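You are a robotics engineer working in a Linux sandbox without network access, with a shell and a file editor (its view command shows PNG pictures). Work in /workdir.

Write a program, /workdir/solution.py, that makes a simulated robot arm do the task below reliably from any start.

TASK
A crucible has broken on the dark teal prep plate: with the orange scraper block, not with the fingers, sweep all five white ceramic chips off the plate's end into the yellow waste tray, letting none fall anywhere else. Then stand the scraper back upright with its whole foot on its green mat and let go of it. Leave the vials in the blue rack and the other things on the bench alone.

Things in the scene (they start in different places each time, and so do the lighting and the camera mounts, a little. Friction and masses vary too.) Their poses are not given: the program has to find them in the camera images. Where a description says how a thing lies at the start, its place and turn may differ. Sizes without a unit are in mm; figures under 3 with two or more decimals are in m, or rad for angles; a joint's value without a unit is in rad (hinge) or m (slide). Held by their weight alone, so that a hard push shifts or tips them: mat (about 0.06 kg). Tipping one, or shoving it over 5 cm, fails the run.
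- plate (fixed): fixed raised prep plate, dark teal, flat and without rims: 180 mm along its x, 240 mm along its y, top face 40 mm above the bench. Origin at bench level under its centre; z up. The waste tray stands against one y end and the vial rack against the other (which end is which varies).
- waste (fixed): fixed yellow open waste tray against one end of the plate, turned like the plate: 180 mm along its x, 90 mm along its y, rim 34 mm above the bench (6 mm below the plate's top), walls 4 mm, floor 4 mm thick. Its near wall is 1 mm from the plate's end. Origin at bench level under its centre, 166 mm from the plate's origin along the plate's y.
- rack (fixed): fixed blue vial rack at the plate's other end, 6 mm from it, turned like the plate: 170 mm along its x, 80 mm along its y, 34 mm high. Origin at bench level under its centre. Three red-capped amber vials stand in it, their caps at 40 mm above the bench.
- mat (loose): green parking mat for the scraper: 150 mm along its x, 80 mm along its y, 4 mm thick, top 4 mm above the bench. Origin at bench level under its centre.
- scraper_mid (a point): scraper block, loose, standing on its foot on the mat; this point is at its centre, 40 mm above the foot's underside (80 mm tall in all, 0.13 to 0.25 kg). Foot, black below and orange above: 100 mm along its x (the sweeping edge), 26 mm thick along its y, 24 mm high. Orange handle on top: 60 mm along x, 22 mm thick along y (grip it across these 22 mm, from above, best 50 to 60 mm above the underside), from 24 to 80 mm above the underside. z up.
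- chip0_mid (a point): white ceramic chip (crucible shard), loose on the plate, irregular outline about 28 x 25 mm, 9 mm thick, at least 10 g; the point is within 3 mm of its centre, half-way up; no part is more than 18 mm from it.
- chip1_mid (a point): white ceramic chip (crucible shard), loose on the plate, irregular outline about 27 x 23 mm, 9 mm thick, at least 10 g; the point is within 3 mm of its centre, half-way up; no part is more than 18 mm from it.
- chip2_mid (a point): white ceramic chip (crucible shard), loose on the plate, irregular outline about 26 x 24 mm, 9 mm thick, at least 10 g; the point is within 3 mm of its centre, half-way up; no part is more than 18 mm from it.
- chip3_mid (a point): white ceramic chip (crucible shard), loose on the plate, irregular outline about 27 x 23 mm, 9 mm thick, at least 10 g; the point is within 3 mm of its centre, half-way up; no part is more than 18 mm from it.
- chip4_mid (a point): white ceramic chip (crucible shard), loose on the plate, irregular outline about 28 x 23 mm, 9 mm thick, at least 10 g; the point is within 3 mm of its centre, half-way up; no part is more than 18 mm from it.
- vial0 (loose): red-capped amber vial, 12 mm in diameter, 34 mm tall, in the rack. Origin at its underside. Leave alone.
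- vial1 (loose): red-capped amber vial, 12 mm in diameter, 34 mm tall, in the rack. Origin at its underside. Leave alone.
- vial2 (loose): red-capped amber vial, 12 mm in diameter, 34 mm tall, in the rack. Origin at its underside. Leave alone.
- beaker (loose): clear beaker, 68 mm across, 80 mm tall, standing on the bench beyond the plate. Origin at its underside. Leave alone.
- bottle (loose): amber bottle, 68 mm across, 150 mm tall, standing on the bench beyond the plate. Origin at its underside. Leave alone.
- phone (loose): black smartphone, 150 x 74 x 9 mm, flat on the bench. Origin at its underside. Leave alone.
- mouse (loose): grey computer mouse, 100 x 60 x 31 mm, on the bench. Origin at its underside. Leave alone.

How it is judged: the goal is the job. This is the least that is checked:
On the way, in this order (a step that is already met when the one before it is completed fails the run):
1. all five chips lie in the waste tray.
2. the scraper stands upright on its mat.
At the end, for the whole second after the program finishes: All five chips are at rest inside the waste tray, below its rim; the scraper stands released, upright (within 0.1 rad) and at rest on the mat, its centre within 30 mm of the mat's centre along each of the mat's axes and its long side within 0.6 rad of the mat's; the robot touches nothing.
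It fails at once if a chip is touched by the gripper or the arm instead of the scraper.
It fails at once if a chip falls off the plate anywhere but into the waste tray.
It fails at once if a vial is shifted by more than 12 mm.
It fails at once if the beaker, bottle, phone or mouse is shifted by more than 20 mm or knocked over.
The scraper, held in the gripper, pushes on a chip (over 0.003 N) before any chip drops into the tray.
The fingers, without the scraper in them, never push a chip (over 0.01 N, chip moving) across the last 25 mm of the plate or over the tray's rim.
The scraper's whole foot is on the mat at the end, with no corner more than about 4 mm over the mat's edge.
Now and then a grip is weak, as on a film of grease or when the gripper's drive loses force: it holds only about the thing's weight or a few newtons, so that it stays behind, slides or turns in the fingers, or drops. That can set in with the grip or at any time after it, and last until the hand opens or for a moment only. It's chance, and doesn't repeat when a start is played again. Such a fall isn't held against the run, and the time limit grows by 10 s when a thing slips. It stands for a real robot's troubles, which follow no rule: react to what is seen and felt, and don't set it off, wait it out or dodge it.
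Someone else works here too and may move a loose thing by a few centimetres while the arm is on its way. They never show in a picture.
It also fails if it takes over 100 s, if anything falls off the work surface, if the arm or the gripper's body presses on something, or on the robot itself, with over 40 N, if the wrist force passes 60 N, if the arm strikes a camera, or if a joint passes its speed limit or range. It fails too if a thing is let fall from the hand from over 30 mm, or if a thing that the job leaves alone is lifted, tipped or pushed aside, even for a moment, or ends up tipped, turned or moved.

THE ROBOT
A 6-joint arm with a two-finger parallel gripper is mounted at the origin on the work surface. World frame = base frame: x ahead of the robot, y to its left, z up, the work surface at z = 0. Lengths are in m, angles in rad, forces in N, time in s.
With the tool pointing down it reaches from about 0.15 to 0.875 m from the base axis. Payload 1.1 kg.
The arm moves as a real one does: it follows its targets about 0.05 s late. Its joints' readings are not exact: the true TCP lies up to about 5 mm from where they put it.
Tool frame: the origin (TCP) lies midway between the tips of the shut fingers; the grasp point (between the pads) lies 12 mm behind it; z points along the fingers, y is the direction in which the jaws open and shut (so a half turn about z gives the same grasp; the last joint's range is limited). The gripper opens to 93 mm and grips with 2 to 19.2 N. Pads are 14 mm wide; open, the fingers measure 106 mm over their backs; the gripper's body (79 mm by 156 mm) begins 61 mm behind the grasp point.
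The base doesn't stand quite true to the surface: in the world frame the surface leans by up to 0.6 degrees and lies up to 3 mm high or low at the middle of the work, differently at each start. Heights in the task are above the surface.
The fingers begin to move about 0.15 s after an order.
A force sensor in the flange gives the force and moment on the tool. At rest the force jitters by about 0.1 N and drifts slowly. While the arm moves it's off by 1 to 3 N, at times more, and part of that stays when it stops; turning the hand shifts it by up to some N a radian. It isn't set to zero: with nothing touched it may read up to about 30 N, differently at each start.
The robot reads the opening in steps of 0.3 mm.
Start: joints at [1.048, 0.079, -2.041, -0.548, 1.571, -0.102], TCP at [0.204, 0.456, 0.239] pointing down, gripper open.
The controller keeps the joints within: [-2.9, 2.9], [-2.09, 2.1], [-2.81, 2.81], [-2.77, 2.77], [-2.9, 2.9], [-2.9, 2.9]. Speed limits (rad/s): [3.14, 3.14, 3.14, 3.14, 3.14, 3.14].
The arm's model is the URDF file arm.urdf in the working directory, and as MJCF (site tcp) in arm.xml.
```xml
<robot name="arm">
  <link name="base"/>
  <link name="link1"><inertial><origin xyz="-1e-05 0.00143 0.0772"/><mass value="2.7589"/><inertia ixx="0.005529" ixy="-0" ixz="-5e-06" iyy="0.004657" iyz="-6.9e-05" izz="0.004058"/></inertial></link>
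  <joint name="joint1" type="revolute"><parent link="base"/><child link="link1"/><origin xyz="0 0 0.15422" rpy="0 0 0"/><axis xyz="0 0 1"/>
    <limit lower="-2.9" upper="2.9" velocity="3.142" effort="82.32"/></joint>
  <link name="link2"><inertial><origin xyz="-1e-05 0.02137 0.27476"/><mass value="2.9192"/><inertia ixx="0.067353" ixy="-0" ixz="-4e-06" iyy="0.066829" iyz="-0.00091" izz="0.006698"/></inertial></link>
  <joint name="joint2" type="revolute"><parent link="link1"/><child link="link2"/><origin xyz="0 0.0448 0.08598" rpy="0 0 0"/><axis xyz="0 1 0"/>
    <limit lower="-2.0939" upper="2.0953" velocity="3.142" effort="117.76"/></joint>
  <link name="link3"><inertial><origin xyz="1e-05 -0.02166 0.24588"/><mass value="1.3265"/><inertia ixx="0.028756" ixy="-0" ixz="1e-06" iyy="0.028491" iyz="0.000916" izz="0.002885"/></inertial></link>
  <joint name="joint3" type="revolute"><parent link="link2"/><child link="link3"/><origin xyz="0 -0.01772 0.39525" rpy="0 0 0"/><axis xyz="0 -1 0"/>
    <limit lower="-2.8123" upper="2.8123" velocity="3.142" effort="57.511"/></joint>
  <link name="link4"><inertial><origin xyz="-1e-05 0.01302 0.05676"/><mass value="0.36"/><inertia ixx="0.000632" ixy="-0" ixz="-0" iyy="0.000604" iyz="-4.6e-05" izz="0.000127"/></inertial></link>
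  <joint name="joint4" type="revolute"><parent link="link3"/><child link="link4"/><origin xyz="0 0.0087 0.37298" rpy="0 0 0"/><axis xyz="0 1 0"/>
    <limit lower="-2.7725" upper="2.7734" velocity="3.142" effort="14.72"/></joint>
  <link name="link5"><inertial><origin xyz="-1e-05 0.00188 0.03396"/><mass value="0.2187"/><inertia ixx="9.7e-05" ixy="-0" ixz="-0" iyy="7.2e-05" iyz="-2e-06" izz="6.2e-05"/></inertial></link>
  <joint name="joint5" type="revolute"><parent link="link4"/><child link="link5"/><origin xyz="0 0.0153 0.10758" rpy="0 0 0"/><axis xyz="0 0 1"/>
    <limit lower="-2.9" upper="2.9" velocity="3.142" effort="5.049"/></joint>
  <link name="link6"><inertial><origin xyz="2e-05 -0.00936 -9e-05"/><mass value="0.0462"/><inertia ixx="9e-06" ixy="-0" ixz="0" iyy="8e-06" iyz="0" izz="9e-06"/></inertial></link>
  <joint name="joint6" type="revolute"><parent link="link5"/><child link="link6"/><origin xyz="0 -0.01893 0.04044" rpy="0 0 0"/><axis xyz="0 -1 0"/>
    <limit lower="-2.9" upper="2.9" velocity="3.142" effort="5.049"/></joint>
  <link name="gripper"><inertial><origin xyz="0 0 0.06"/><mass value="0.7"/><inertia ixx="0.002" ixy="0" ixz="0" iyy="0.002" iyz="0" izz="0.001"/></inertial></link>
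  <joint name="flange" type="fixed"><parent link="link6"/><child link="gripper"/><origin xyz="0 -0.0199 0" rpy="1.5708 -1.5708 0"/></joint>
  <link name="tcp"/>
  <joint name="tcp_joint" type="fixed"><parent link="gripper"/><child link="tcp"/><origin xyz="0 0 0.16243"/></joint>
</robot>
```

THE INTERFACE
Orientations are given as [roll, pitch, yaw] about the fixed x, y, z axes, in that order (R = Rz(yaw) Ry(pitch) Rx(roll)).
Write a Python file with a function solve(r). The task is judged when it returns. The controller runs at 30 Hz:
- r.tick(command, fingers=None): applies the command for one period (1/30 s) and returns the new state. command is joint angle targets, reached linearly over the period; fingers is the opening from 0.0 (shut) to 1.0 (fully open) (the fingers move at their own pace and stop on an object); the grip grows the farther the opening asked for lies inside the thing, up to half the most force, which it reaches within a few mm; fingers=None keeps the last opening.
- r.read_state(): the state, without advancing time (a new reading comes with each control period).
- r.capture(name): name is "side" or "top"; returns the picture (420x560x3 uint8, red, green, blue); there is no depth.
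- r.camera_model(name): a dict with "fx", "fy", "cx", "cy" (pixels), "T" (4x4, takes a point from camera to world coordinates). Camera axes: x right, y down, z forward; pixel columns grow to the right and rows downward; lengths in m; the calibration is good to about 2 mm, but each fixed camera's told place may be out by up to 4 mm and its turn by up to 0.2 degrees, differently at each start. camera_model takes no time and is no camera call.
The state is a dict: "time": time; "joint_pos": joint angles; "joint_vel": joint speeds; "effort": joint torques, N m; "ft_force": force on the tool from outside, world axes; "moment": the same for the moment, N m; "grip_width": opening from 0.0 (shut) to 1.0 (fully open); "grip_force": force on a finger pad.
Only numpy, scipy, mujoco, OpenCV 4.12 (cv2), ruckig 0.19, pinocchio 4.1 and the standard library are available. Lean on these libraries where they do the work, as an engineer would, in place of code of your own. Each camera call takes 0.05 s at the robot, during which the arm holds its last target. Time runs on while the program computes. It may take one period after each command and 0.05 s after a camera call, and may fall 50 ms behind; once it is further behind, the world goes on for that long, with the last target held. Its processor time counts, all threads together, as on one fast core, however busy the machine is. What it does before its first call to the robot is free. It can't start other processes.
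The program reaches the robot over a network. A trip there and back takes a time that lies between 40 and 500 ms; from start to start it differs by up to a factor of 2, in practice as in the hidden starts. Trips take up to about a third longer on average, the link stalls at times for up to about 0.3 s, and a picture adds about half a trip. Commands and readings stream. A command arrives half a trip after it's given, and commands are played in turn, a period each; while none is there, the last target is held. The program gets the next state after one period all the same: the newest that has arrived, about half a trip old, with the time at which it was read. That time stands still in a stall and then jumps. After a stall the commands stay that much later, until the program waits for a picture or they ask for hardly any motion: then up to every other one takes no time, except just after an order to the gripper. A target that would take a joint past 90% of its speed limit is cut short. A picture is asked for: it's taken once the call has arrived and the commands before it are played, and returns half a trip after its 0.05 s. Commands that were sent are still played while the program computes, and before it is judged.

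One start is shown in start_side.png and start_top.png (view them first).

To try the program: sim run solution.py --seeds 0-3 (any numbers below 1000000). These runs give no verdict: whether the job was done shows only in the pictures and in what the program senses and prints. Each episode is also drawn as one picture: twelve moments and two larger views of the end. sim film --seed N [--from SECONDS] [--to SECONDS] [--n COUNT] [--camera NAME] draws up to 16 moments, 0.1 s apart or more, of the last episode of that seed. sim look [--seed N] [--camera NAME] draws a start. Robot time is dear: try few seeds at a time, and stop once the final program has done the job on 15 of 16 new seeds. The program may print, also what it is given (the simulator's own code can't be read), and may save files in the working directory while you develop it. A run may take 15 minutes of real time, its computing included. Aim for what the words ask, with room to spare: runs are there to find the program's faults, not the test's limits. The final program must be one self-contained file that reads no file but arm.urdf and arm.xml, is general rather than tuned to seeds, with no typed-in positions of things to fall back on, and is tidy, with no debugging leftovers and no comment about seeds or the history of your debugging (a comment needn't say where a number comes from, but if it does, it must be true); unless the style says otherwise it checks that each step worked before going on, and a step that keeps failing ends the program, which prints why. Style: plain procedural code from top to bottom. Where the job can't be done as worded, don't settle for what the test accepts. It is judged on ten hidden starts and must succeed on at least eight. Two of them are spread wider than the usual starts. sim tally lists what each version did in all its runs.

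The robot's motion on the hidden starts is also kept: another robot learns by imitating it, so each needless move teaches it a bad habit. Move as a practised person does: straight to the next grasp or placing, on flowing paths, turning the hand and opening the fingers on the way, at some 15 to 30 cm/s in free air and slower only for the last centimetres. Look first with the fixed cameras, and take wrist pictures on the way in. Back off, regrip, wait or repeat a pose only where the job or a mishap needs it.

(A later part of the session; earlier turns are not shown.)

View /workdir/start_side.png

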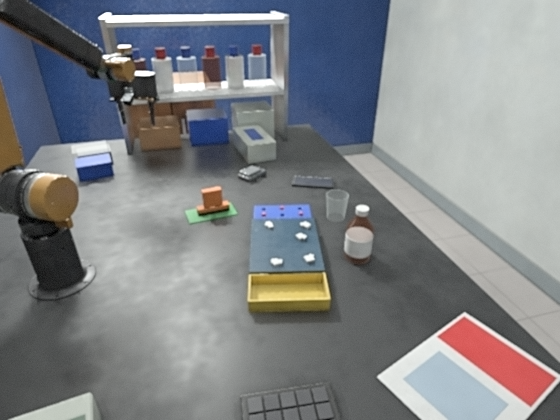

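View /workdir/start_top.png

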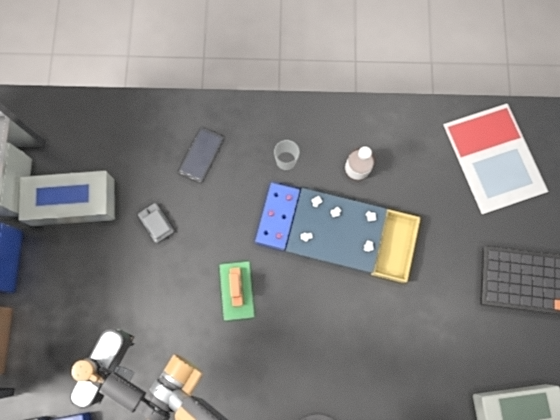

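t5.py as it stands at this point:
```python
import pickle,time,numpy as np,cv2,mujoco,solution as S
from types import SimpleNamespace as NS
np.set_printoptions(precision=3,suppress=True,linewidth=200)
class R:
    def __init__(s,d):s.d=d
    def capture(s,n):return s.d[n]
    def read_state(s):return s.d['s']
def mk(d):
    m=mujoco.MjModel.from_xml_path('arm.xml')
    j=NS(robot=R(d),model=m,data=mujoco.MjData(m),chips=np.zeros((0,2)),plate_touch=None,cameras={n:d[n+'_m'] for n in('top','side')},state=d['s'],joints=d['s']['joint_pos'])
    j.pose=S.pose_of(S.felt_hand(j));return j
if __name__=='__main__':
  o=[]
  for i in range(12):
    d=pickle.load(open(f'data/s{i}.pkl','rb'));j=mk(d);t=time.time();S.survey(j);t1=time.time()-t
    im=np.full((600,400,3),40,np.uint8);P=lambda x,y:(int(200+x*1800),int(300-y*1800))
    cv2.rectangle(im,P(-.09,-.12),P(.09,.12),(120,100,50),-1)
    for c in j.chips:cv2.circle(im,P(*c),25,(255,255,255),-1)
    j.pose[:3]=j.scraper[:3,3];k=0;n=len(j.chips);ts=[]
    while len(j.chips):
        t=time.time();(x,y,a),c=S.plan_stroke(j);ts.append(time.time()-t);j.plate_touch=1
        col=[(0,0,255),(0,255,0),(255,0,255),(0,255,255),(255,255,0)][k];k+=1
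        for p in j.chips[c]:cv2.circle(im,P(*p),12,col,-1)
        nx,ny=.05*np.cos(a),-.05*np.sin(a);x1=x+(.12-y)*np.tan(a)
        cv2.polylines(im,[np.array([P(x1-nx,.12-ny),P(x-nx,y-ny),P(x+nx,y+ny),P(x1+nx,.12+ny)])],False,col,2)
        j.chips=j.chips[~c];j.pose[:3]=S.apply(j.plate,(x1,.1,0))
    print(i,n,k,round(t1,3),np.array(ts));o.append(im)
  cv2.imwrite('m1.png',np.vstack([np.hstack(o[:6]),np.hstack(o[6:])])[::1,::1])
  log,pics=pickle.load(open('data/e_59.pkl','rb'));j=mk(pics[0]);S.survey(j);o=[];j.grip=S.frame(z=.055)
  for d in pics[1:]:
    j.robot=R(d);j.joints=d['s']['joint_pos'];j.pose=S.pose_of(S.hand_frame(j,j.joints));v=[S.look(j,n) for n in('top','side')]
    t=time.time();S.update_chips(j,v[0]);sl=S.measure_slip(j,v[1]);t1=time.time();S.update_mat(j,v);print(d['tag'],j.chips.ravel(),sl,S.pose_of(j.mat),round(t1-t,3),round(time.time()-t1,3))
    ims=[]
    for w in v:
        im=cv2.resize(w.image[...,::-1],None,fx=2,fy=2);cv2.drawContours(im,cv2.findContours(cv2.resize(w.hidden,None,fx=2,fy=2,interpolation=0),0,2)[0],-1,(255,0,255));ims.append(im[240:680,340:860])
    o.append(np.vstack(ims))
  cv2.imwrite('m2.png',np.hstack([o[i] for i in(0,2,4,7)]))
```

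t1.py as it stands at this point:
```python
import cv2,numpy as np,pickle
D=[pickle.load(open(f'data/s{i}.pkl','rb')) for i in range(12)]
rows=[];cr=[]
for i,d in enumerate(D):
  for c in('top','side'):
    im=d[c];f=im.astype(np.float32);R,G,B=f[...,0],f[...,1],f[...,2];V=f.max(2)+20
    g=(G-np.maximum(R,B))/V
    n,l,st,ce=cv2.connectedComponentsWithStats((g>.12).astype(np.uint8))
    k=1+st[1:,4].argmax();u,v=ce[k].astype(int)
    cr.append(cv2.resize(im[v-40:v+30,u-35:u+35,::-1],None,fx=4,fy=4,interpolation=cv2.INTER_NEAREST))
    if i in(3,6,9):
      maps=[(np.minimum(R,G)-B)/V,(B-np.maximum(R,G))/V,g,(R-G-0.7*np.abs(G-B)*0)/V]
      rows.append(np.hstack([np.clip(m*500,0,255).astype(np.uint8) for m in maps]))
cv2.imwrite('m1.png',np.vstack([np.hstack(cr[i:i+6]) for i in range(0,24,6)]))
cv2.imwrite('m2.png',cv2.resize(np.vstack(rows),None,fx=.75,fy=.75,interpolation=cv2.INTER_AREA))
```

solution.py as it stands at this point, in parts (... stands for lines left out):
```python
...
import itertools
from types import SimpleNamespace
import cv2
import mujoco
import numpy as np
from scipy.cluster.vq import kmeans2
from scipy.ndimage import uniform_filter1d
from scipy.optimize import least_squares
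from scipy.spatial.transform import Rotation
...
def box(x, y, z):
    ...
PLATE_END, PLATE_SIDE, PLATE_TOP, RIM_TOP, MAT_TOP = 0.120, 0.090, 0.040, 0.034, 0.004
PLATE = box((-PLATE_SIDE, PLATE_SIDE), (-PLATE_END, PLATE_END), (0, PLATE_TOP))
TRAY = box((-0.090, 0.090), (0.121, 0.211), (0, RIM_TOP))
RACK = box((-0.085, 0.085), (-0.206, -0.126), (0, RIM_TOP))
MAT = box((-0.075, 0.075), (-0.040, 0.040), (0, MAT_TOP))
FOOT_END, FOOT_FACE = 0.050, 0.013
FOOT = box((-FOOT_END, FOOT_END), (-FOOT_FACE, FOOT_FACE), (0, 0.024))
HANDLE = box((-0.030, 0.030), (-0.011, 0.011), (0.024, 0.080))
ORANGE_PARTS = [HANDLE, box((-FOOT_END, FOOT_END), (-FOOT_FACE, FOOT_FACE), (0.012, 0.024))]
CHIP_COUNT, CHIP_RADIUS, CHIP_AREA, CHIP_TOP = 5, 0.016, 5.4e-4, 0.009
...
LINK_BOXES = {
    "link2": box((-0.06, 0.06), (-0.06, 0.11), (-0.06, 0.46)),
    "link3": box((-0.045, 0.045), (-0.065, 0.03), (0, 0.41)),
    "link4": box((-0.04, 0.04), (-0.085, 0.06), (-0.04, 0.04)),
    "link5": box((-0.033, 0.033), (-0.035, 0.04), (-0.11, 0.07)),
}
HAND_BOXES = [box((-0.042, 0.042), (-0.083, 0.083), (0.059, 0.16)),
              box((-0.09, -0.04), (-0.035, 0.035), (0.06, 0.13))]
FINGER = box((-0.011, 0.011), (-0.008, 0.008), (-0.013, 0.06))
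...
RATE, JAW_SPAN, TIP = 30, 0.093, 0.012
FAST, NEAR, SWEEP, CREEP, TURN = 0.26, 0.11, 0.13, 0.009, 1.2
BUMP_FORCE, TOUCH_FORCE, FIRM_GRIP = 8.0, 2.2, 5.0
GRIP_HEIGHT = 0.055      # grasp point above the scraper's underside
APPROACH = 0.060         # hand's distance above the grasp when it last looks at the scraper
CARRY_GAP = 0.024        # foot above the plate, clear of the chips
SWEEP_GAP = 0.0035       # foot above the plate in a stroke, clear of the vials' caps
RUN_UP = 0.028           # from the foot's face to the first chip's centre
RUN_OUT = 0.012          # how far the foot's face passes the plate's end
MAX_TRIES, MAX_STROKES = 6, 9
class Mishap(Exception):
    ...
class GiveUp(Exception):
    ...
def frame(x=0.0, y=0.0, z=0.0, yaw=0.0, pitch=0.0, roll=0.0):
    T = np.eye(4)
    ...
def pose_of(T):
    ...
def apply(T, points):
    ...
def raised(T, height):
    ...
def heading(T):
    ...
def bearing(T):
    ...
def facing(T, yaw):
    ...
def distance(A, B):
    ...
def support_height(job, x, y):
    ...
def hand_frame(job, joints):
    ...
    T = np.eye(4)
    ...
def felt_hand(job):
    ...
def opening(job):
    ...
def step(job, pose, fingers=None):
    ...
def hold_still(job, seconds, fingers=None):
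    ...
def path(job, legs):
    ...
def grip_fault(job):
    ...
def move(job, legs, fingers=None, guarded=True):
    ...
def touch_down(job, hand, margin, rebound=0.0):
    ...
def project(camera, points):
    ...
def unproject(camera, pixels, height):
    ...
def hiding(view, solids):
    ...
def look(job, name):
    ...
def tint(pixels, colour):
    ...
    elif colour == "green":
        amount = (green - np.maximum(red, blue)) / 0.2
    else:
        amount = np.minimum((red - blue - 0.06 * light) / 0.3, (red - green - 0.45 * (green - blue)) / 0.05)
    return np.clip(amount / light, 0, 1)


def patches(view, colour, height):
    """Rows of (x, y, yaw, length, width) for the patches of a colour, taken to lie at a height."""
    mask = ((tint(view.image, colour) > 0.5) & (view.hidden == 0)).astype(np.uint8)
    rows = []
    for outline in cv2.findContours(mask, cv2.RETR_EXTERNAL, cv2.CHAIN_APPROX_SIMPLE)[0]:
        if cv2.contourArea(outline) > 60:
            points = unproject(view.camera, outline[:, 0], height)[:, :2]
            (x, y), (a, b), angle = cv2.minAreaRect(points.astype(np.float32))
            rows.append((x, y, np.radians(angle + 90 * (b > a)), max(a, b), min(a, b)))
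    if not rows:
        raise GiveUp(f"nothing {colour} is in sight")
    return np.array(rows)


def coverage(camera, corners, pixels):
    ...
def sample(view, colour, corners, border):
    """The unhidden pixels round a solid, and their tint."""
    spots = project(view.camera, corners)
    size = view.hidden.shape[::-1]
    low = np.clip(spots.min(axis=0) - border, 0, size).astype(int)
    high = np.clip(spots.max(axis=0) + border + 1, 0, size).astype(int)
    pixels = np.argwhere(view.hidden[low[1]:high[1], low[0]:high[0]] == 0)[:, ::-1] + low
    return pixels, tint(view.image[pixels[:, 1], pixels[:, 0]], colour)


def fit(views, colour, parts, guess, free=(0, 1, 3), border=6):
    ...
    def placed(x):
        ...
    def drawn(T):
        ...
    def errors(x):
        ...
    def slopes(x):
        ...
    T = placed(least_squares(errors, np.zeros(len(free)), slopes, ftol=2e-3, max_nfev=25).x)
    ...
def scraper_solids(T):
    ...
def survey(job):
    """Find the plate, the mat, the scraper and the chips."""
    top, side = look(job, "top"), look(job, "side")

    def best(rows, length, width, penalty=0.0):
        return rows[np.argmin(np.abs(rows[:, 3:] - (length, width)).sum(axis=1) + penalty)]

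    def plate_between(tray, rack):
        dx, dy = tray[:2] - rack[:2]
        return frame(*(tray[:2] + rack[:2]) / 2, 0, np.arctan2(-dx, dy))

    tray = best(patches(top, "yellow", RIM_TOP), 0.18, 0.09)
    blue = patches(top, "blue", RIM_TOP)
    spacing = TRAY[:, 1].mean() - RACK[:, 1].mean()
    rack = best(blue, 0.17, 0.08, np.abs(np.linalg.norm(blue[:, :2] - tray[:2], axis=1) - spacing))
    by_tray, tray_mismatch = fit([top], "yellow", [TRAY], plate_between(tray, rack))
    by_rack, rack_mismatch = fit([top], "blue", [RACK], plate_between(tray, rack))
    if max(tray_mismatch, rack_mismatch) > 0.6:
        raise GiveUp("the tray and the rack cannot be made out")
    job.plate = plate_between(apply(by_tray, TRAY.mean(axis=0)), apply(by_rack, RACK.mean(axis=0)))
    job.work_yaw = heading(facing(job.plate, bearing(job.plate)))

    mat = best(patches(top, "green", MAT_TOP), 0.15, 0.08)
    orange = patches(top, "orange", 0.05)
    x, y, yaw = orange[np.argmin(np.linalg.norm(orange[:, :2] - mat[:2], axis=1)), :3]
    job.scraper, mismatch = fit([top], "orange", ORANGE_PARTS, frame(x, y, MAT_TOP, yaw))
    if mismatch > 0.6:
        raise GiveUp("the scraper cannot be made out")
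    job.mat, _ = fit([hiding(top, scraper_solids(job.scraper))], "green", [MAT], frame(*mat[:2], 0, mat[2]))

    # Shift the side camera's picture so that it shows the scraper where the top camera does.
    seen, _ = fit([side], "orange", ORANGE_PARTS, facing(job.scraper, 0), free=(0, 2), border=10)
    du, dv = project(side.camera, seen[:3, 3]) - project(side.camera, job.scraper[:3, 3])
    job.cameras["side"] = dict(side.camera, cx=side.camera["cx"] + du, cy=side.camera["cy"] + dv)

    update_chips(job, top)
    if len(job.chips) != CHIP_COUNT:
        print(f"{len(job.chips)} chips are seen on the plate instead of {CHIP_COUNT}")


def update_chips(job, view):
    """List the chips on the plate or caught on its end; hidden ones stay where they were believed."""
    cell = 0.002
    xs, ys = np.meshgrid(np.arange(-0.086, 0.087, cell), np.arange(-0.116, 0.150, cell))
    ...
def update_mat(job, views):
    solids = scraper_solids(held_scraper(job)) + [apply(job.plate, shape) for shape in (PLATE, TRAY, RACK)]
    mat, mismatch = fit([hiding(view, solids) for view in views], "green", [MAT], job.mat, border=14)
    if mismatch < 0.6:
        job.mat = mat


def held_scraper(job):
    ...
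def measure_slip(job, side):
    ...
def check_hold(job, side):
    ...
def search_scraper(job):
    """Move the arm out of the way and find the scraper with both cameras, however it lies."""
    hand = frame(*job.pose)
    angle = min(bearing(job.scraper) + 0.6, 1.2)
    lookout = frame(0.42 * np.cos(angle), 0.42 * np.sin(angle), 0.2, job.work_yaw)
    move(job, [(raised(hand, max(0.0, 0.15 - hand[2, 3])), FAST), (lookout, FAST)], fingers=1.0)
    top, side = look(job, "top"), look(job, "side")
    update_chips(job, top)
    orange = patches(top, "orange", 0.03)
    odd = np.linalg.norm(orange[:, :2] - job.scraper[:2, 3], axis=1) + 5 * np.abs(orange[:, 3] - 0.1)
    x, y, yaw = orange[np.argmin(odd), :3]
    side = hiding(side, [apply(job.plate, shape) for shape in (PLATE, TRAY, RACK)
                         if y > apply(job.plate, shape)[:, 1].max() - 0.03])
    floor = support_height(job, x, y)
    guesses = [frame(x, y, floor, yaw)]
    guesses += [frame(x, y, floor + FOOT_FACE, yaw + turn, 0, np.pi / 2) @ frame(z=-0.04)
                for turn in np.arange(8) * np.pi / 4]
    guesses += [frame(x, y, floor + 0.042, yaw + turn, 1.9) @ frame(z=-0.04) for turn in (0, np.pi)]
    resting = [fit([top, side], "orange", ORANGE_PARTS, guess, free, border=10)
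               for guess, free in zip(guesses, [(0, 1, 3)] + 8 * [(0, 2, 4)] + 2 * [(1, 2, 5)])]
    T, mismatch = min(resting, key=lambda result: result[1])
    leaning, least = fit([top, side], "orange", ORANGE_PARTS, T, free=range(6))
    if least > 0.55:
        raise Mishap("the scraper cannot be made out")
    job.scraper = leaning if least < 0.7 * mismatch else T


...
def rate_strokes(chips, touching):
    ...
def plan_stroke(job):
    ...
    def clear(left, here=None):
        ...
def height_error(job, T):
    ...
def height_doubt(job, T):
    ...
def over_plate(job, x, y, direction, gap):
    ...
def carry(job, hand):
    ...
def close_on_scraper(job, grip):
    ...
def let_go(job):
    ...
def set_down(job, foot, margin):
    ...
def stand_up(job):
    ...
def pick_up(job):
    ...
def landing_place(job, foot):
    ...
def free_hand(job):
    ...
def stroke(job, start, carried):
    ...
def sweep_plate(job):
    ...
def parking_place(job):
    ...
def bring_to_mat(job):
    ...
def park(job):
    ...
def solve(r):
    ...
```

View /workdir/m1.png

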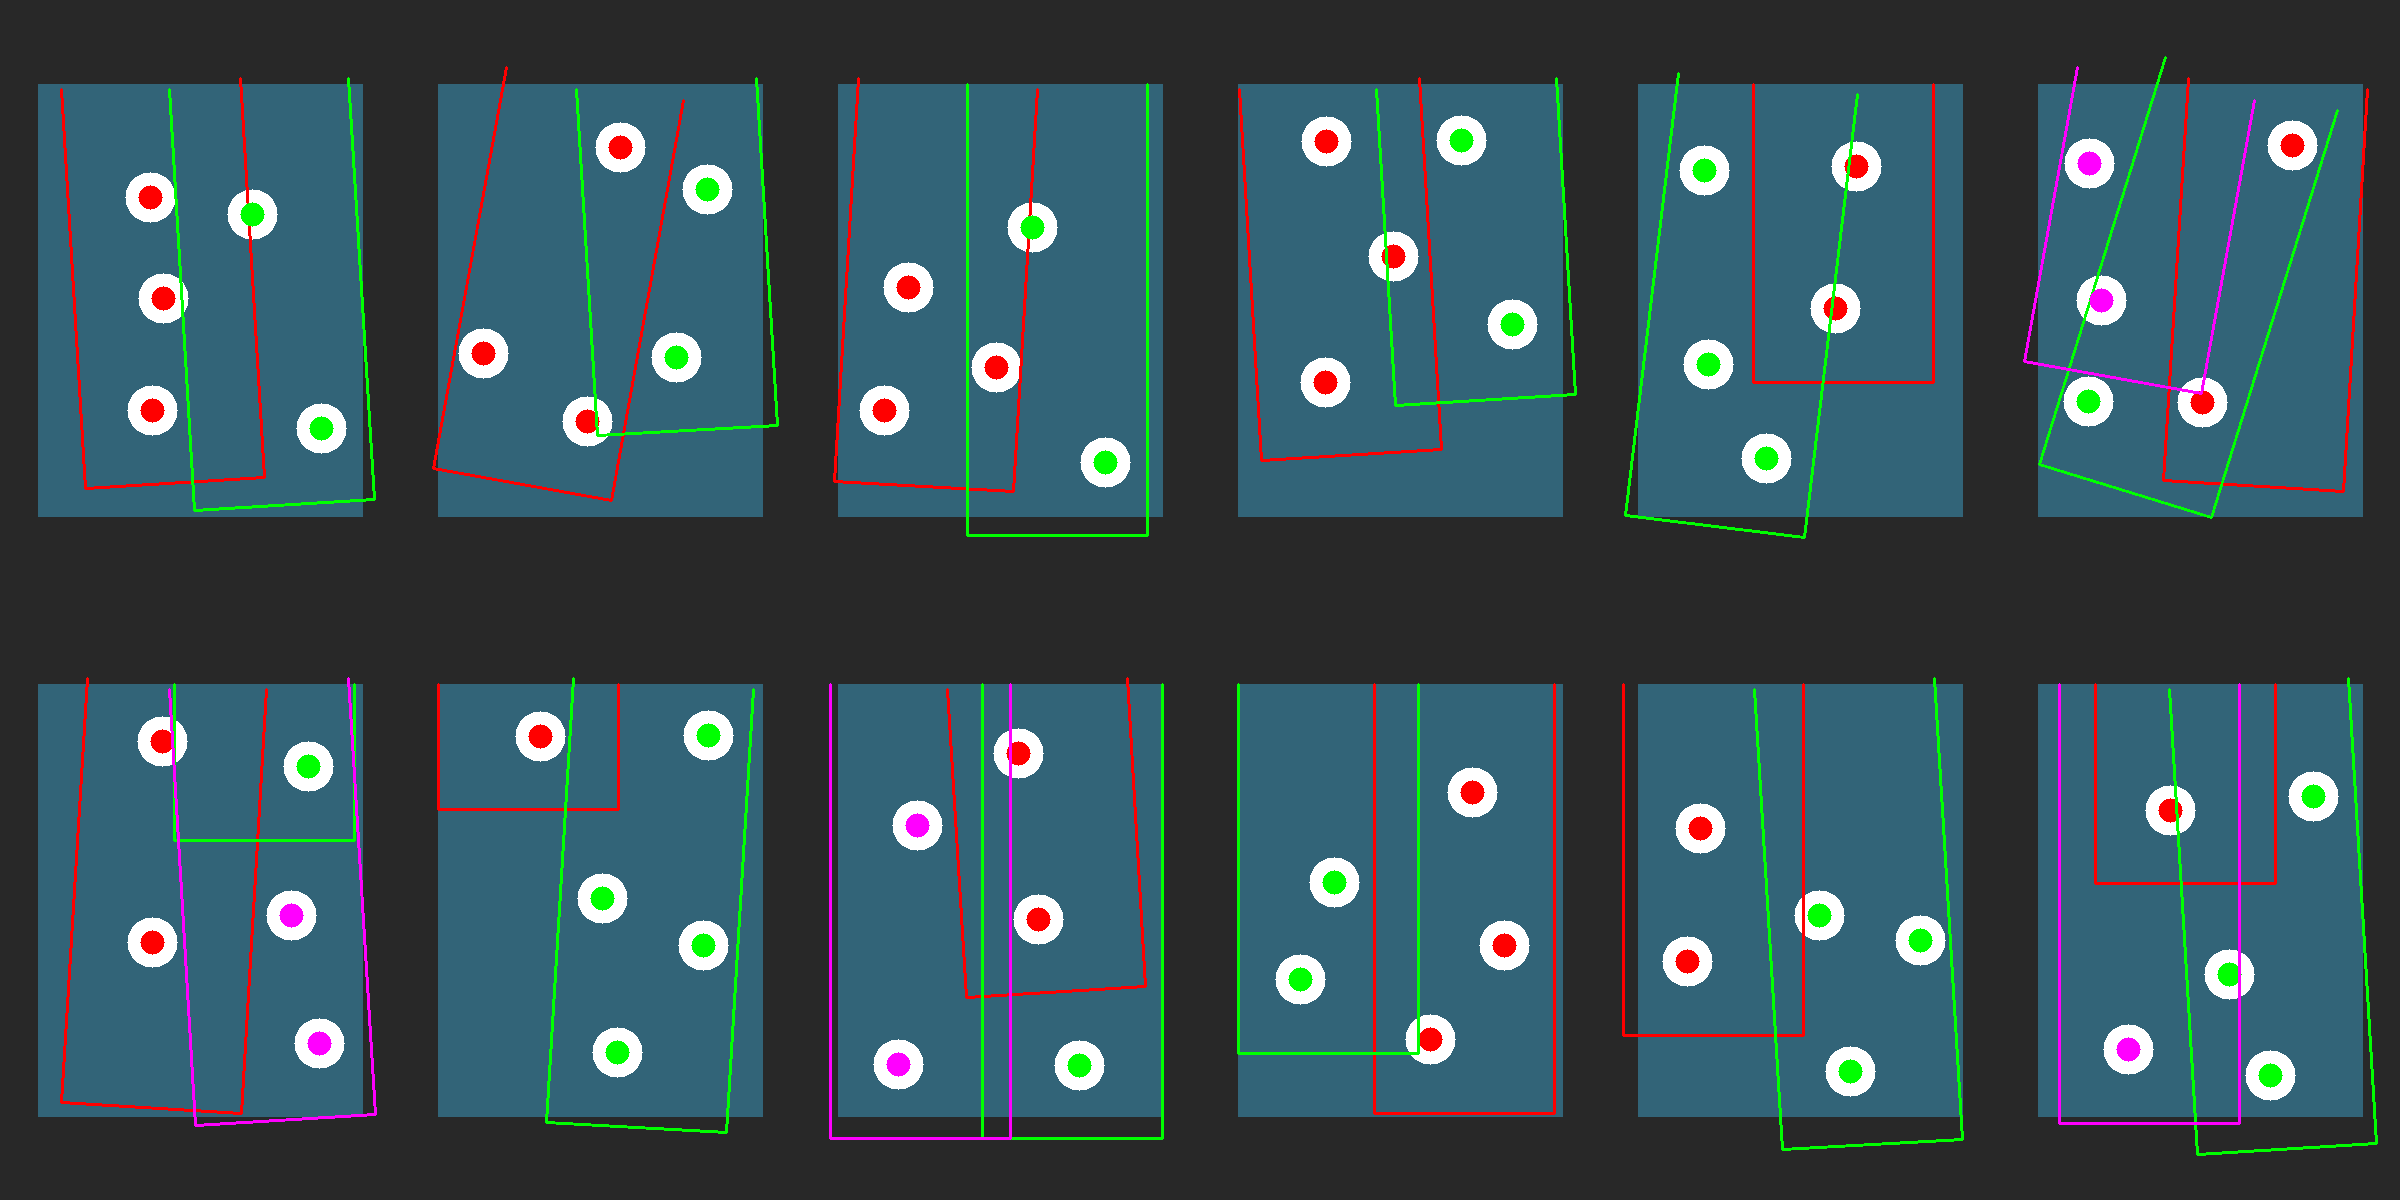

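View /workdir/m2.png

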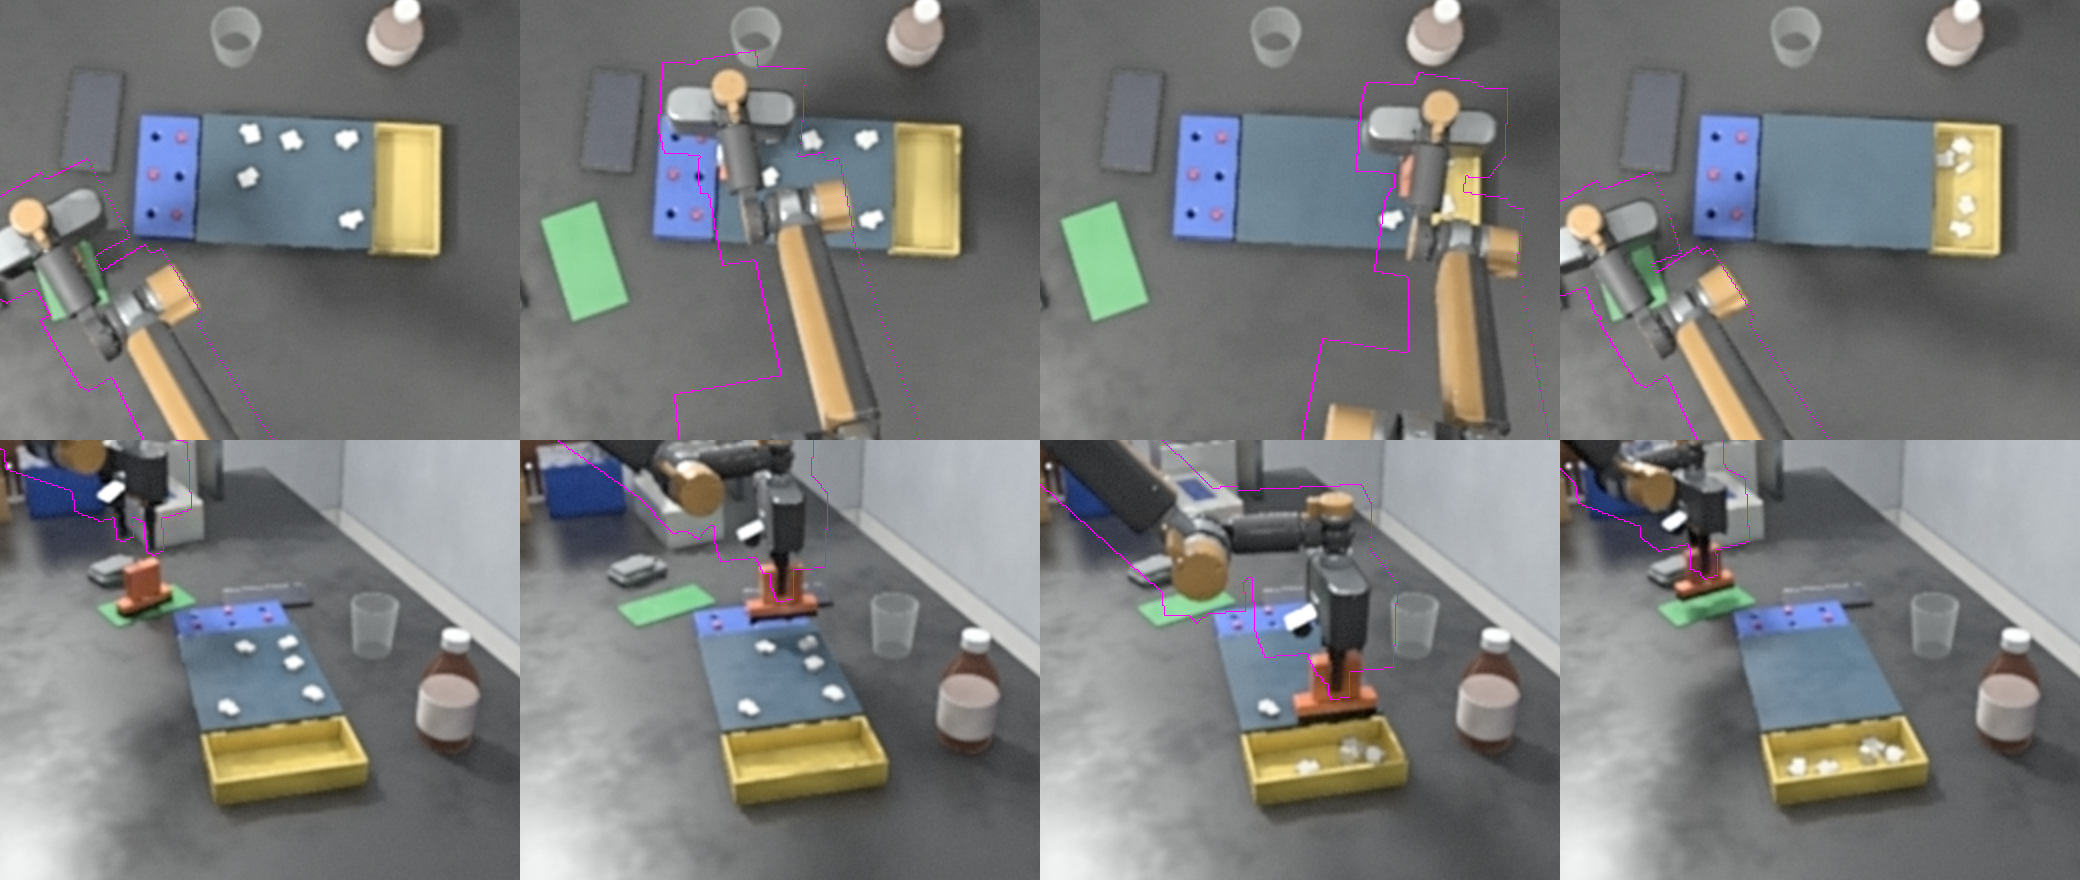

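```bash
cd /workdir; cat > t6.py <<'E'
from t5 import *
log,pics=pickle.load(open('data/e_59.pkl','rb'))
D=[pickle.load(open(f'data/s{i}.pkl','rb')) for i in range(12)]
for h in (.006,.008,.01,.012,.014):
    S.ORANGE_PARTS[1]=S.box((-.05,.05),(-.013,.013),(h,.024));e=[]
    for d in D:
        j=mk(d);S.survey(j);e.append(S.fit([S.look(j,'side')],'orange',S.ORANGE_PARTS,j.scraper,(0,2))[1])
    j=mk(pics[0]);S.survey(j);j.grip=S.frame(z=.055);o=[]
    for d in pics[2:-1]:
        j.robot=R(d);j.joints=d['s']['joint_pos'];j.pose=S.pose_of(S.hand_frame(j,j.joints))
        v=S.look(j,'side');o.append((S.measure_slip(j,v)[1]*1000,S.fit([v],'orange',S.ORANGE_PARTS,S.held_scraper(j),(0,2,4))[1]))
    print(h,np.mean(e),np.array(o).T)
d=pics[5];cv2.imwrite('m1.png',np.hstack([cv2.resize(a,None,fx=10,fy=10,interpolation=0) for a in(d['side'][215:275,290:355,::-1],np.uint8(255*S.tint(d['side'],'orange'))[215:275,290:355,None].repeat(3,2))]))
E
OMP_NUM_THREADS=1 python t6.py
```

View /workdir/m1.png

```text
0.006 0.13321625270498053 [[ 1.845  1.417 -2.092 -4.042  1.328 -3.917  3.024]
 [ 0.186  0.101  0.118  0.103  0.128  0.1    0.161]]
0.008 0.13874519908948402 [[ 1.488  0.828 -2.61  -4.764  0.772 -4.735  2.739]
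 [ 0.185  0.102  0.125  0.119  0.117  0.112  0.167]]
0.01 0.14947767281320384 [[ 1.102  0.498 -3.209 -5.612  0.622 -5.2    2.269]
 [ 0.19   0.113  0.136  0.136  0.112  0.13   0.182]]
0.012 0.1623166717712069 [[ 0.919 -0.011 -3.413 -6.063  0.217 -5.915  2.073]
 [ 0.194  0.125  0.152  0.154  0.121  0.147  0.198]]
0.014 0.18062350638335134 [[ 0.51  -0.318 -4.133 -7.113 -0.066 -6.967  1.536]
 [ 0.204  0.145  0.168  0.172  0.131  0.165  0.212]]
```

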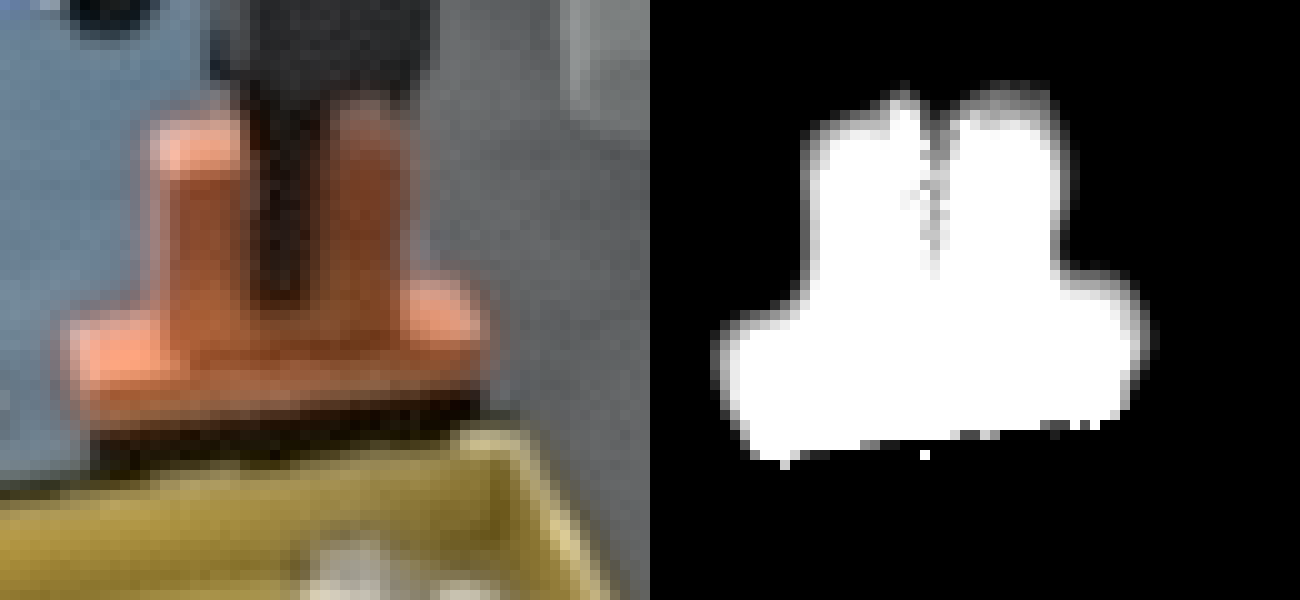

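```bash
cd /workdir; python - <<'E'
s=open('solution.py').read()
a=s.index('def tint(');b=s.index('def patches(')
s=s[:a]+'''def tint(image, colour):
    """From 0 to 1, how far each pixel has the named colour, however brightly it is lit."""
    red, green, blue = np.moveaxis(image.astype(np.float32), -1, 0)
    light = np.maximum(np.maximum(red, green), blue) + 20
    if colour == "yellow":
        strength, hue = green - blue, (green - blue - 0.6 * np.abs(red - green) - 0.03 * light) / 0.2
    elif colour == "blue":
        strength, hue = blue - green, (blue - green - 0.13 * light) / 0.15
    elif colour == "green":
        strength, hue = green - blue, (green - np.maximum(red, blue)) / 0.2
    else:
        strength = red - blue
        hue = np.minimum((strength - 0.06 * light) / 0.3, (red - green - 0.45 * (green - blue)) / 0.05)
    # Colour bleeds over an edge; the edge itself lies where it has fallen to half its strength.
    share = strength / np.maximum(cv2.dilate(strength, np.ones((5, 5))), 1)
    return np.clip(np.minimum(hue / light, (share - 0.25) / 0.5), 0, 1)


'''+s[b:]
s=s.replace('''    low = np.clip(spots.min(axis=0) - border, 0, size).astype(int)
    high = np.clip(spots.max(axis=0) + border + 1, 0, size).astype(int)
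    pixels = np.argwhere(view.hidden[low[1]:high[1], low[0]:high[0]] == 0)[:, ::-1] + low
    return pixels, tint(view.image[pixels[:, 1], pixels[:, 0]], colour)
''','''    low = np.clip(spots.min(axis=0) - border, 0, size - 1).astype(int)
    high = np.clip(spots.max(axis=0) + border + 1, low + 1, size).astype(int)
    window = np.s_[low[1]:high[1], low[0]:high[0]]
    shown = view.hidden[window] == 0
    return np.argwhere(shown)[:, ::-1] + low, tint(view.image[window], colour)[shown]
''').replace("size = view.hidden.shape[::-1]","size = np.array(view.hidden.shape[::-1])")
s=s.replace('''    if mismatch < 0.6:
        job.mat = mat''','''    if mismatch < 0.6 and distance(mat, job.mat) > 0.008:
        job.mat = mat''')
s=s.replace('''        update_chips(job, top)
        if not len(job.chips):
            return''','''        update_chips(job, top)
        update_mat(job, [top])
        if not len(job.chips):
            return''')
open('solution.py','w').write(s)
E
OMP_NUM_THREADS=1 python t6.py;OMP_NUM_THREADS=1 python t5.py | tail -22
cat > t7.py <<'E'
from t5 import *
of=S.fit
def f(*a,**k):
    T,m=of(*a,**k);L.append((T,m));return T,m
S.fit=f;o=[]
for i in range(12):
    L=[];d=pickle.load(open(f'data/s{i}.pkl','rb'));j=mk(d);S.survey(j)
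    print(i,np.array([m for _,m in L]),np.linalg.norm(S.apply(L[0][0],[0,.166,0])-S.apply(L[1][0],[0,-.166,0])).round(4),S.pose_of(j.scraper)[:4])
    g=np.stack(np.meshgrid(np.arange(-.22,.22,.001),np.arange(-.11,.11,.001)),-1);P=S.apply(j.plate,np.dstack([g[...,1],g[...,0],g[...,0]*0+.04]))
    a=cv2.remap(d['top'],S.project(d['top_m'],P).astype(np.float32),None,cv2.INTER_LINEAR);cv2.rectangle(a,(100,20),(340,200),(255,0,0),1);o.append(a[...,::-1])
cv2.imwrite('m1.png',np.vstack([np.hstack(o[i:i+4]) for i in range(0,12,4)]))
E
python t7.py
```

View /workdir/m1.png

```text
0.006 0.11826831900101176 [[2.593 2.487 0.793 0.223 2.481 0.032 2.594]
 [0.167 0.116 0.156 0.127 0.159 0.139 0.144]]
0.008 0.10967602659059968 [[ 1.983  2.038  0.258  0.037  1.724 -0.281  2.104]
 [ 0.158  0.102  0.144  0.123  0.147  0.135  0.14 ]]
0.01 0.1097416099363691 [[ 1.639  1.252 -0.271 -0.389  1.071 -0.739  1.715]
 [ 0.162  0.094  0.134  0.126  0.134  0.138  0.143]]
0.012 0.11646385714321483 [[ 1.19   0.769 -0.683 -0.909  0.537 -1.226  1.135]
 [ 0.168  0.096  0.131  0.137  0.127  0.147  0.153]]
0.014 0.13073912588125852 [[ 0.703  0.165 -1.033 -1.373  0.054 -1.612  0.854]
 [ 0.169  0.107  0.137  0.156  0.126  0.164  0.167]]
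0 5 2 0.051 [0.02  0.001]
1 5 2 0.046 [0.023 0.001]
2 5 2 0.049 [0.018 0.001]
3 5 2 0.041 [0.012 0.001]
4 5 2 0.04 [0.023 0.003]
5 5 3 0.044 [0.016 0.004 0.001]
6 5 3 0.044 [0.022 0.003 0.001]
7 5 2 0.044 [0.019 0.008]
8 5 3 0.043 [0.022 0.004 0.001]
9 5 2 0.054 [0.018 0.001]
10 5 2 0.052 [0.024 0.003]
11 5 2 0.057 [0.02  0.003]
pre [-0.061 -0.055  0.001 -0.055 -0.054  0.002 -0.061  0.078  0.052  0.087] None [0.517 0.333 0.    0.261 0.    0.   ] 0.028 0.008
grasp [-0.061 -0.055  0.002 -0.055 -0.054  0.002 -0.061  0.078  0.052  0.087] [-0.001  0.001 -0.014] [0.517 0.333 0.    0.261 0.    0.   ] 0.01 0.008
hover [-0.061 -0.055  0.002 -0.055 -0.054  0.002 -0.061  0.078  0.052  0.087] [-0.     0.001  0.008] [0.517 0.333 0.    0.261 0.    0.   ] 0.01 0.008
touch [-0.061 -0.055  0.002 -0.055 -0.054  0.002 -0.061  0.078  0.052  0.087] [ 0.004 -0.001 -0.048] [0.517 0.333 0.    0.261 0.    0.   ] 0.011 0.008
end [-0.061  0.078  0.052  0.087] [ 0.002 -0.001  0.003] [0.517 0.333 0.    0.261 0.    0.   ] 0.009 0.006
hover2 [0.052 0.087] [ 0.001  0.001 -0.014] [0.517 0.333 0.    0.261 0.    0.   ] 0.008 0.006
end2 [0.052 0.087] [ 0.001 -0.001  0.004] [0.517 0.333 0.    0.261 0.    0.   ] 0.008 0.008
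mat [] [-0.003  0.001  0.025] [0.517 0.333 0.    0.261 0.    0.   ] 0.01 0.01
done [] None [0.517 0.333 0.    0.261 0.    0.   ] 0.027 0.007
0 [0.079 0.061 0.192 0.187 0.117] 0.3354 [0.472 0.398 0.004 0.292]
1 [0.076 0.066 0.17  0.201 0.103] 0.3363 [0.425 0.4   0.004 2.942]
2 [0.082 0.041 0.15  0.18  0.165] 0.3359 [0.429 0.293 0.004 2.865]
3 [0.144 0.059 0.184 0.17  0.132] 0.3368 [0.52  0.354 0.004 2.881]
4 [0.085 0.08  0.146 0.155 0.116] 0.3353 [0.516 0.341 0.004 0.062]
5 [0.072 0.082 0.156 0.172 0.122] 0.3349 [0.511 0.321 0.004 0.405]
6 [0.099 0.102 0.199 0.173 0.092] 0.3365 [0.391 0.35  0.004 2.871]
7 [0.077 0.054 0.281 0.183 0.116] 0.3346 [ 0.589  0.346  0.004 -3.13 ]
8 [0.09  0.097 0.131 0.185 0.109] 0.3366 [0.376 0.29  0.004 0.257]
9 [0.169 0.08  0.207 0.176 0.133] 0.3363 [0.572 0.314 0.004 0.307]
10 [0.126 0.057 0.138 0.221 0.111] 0.3362 [0.376 0.325 0.004 3.137]
11 [0.065 0.094 0.124 0.18  0.085] 0.3357 [0.468 0.354 0.004 0.281]
```

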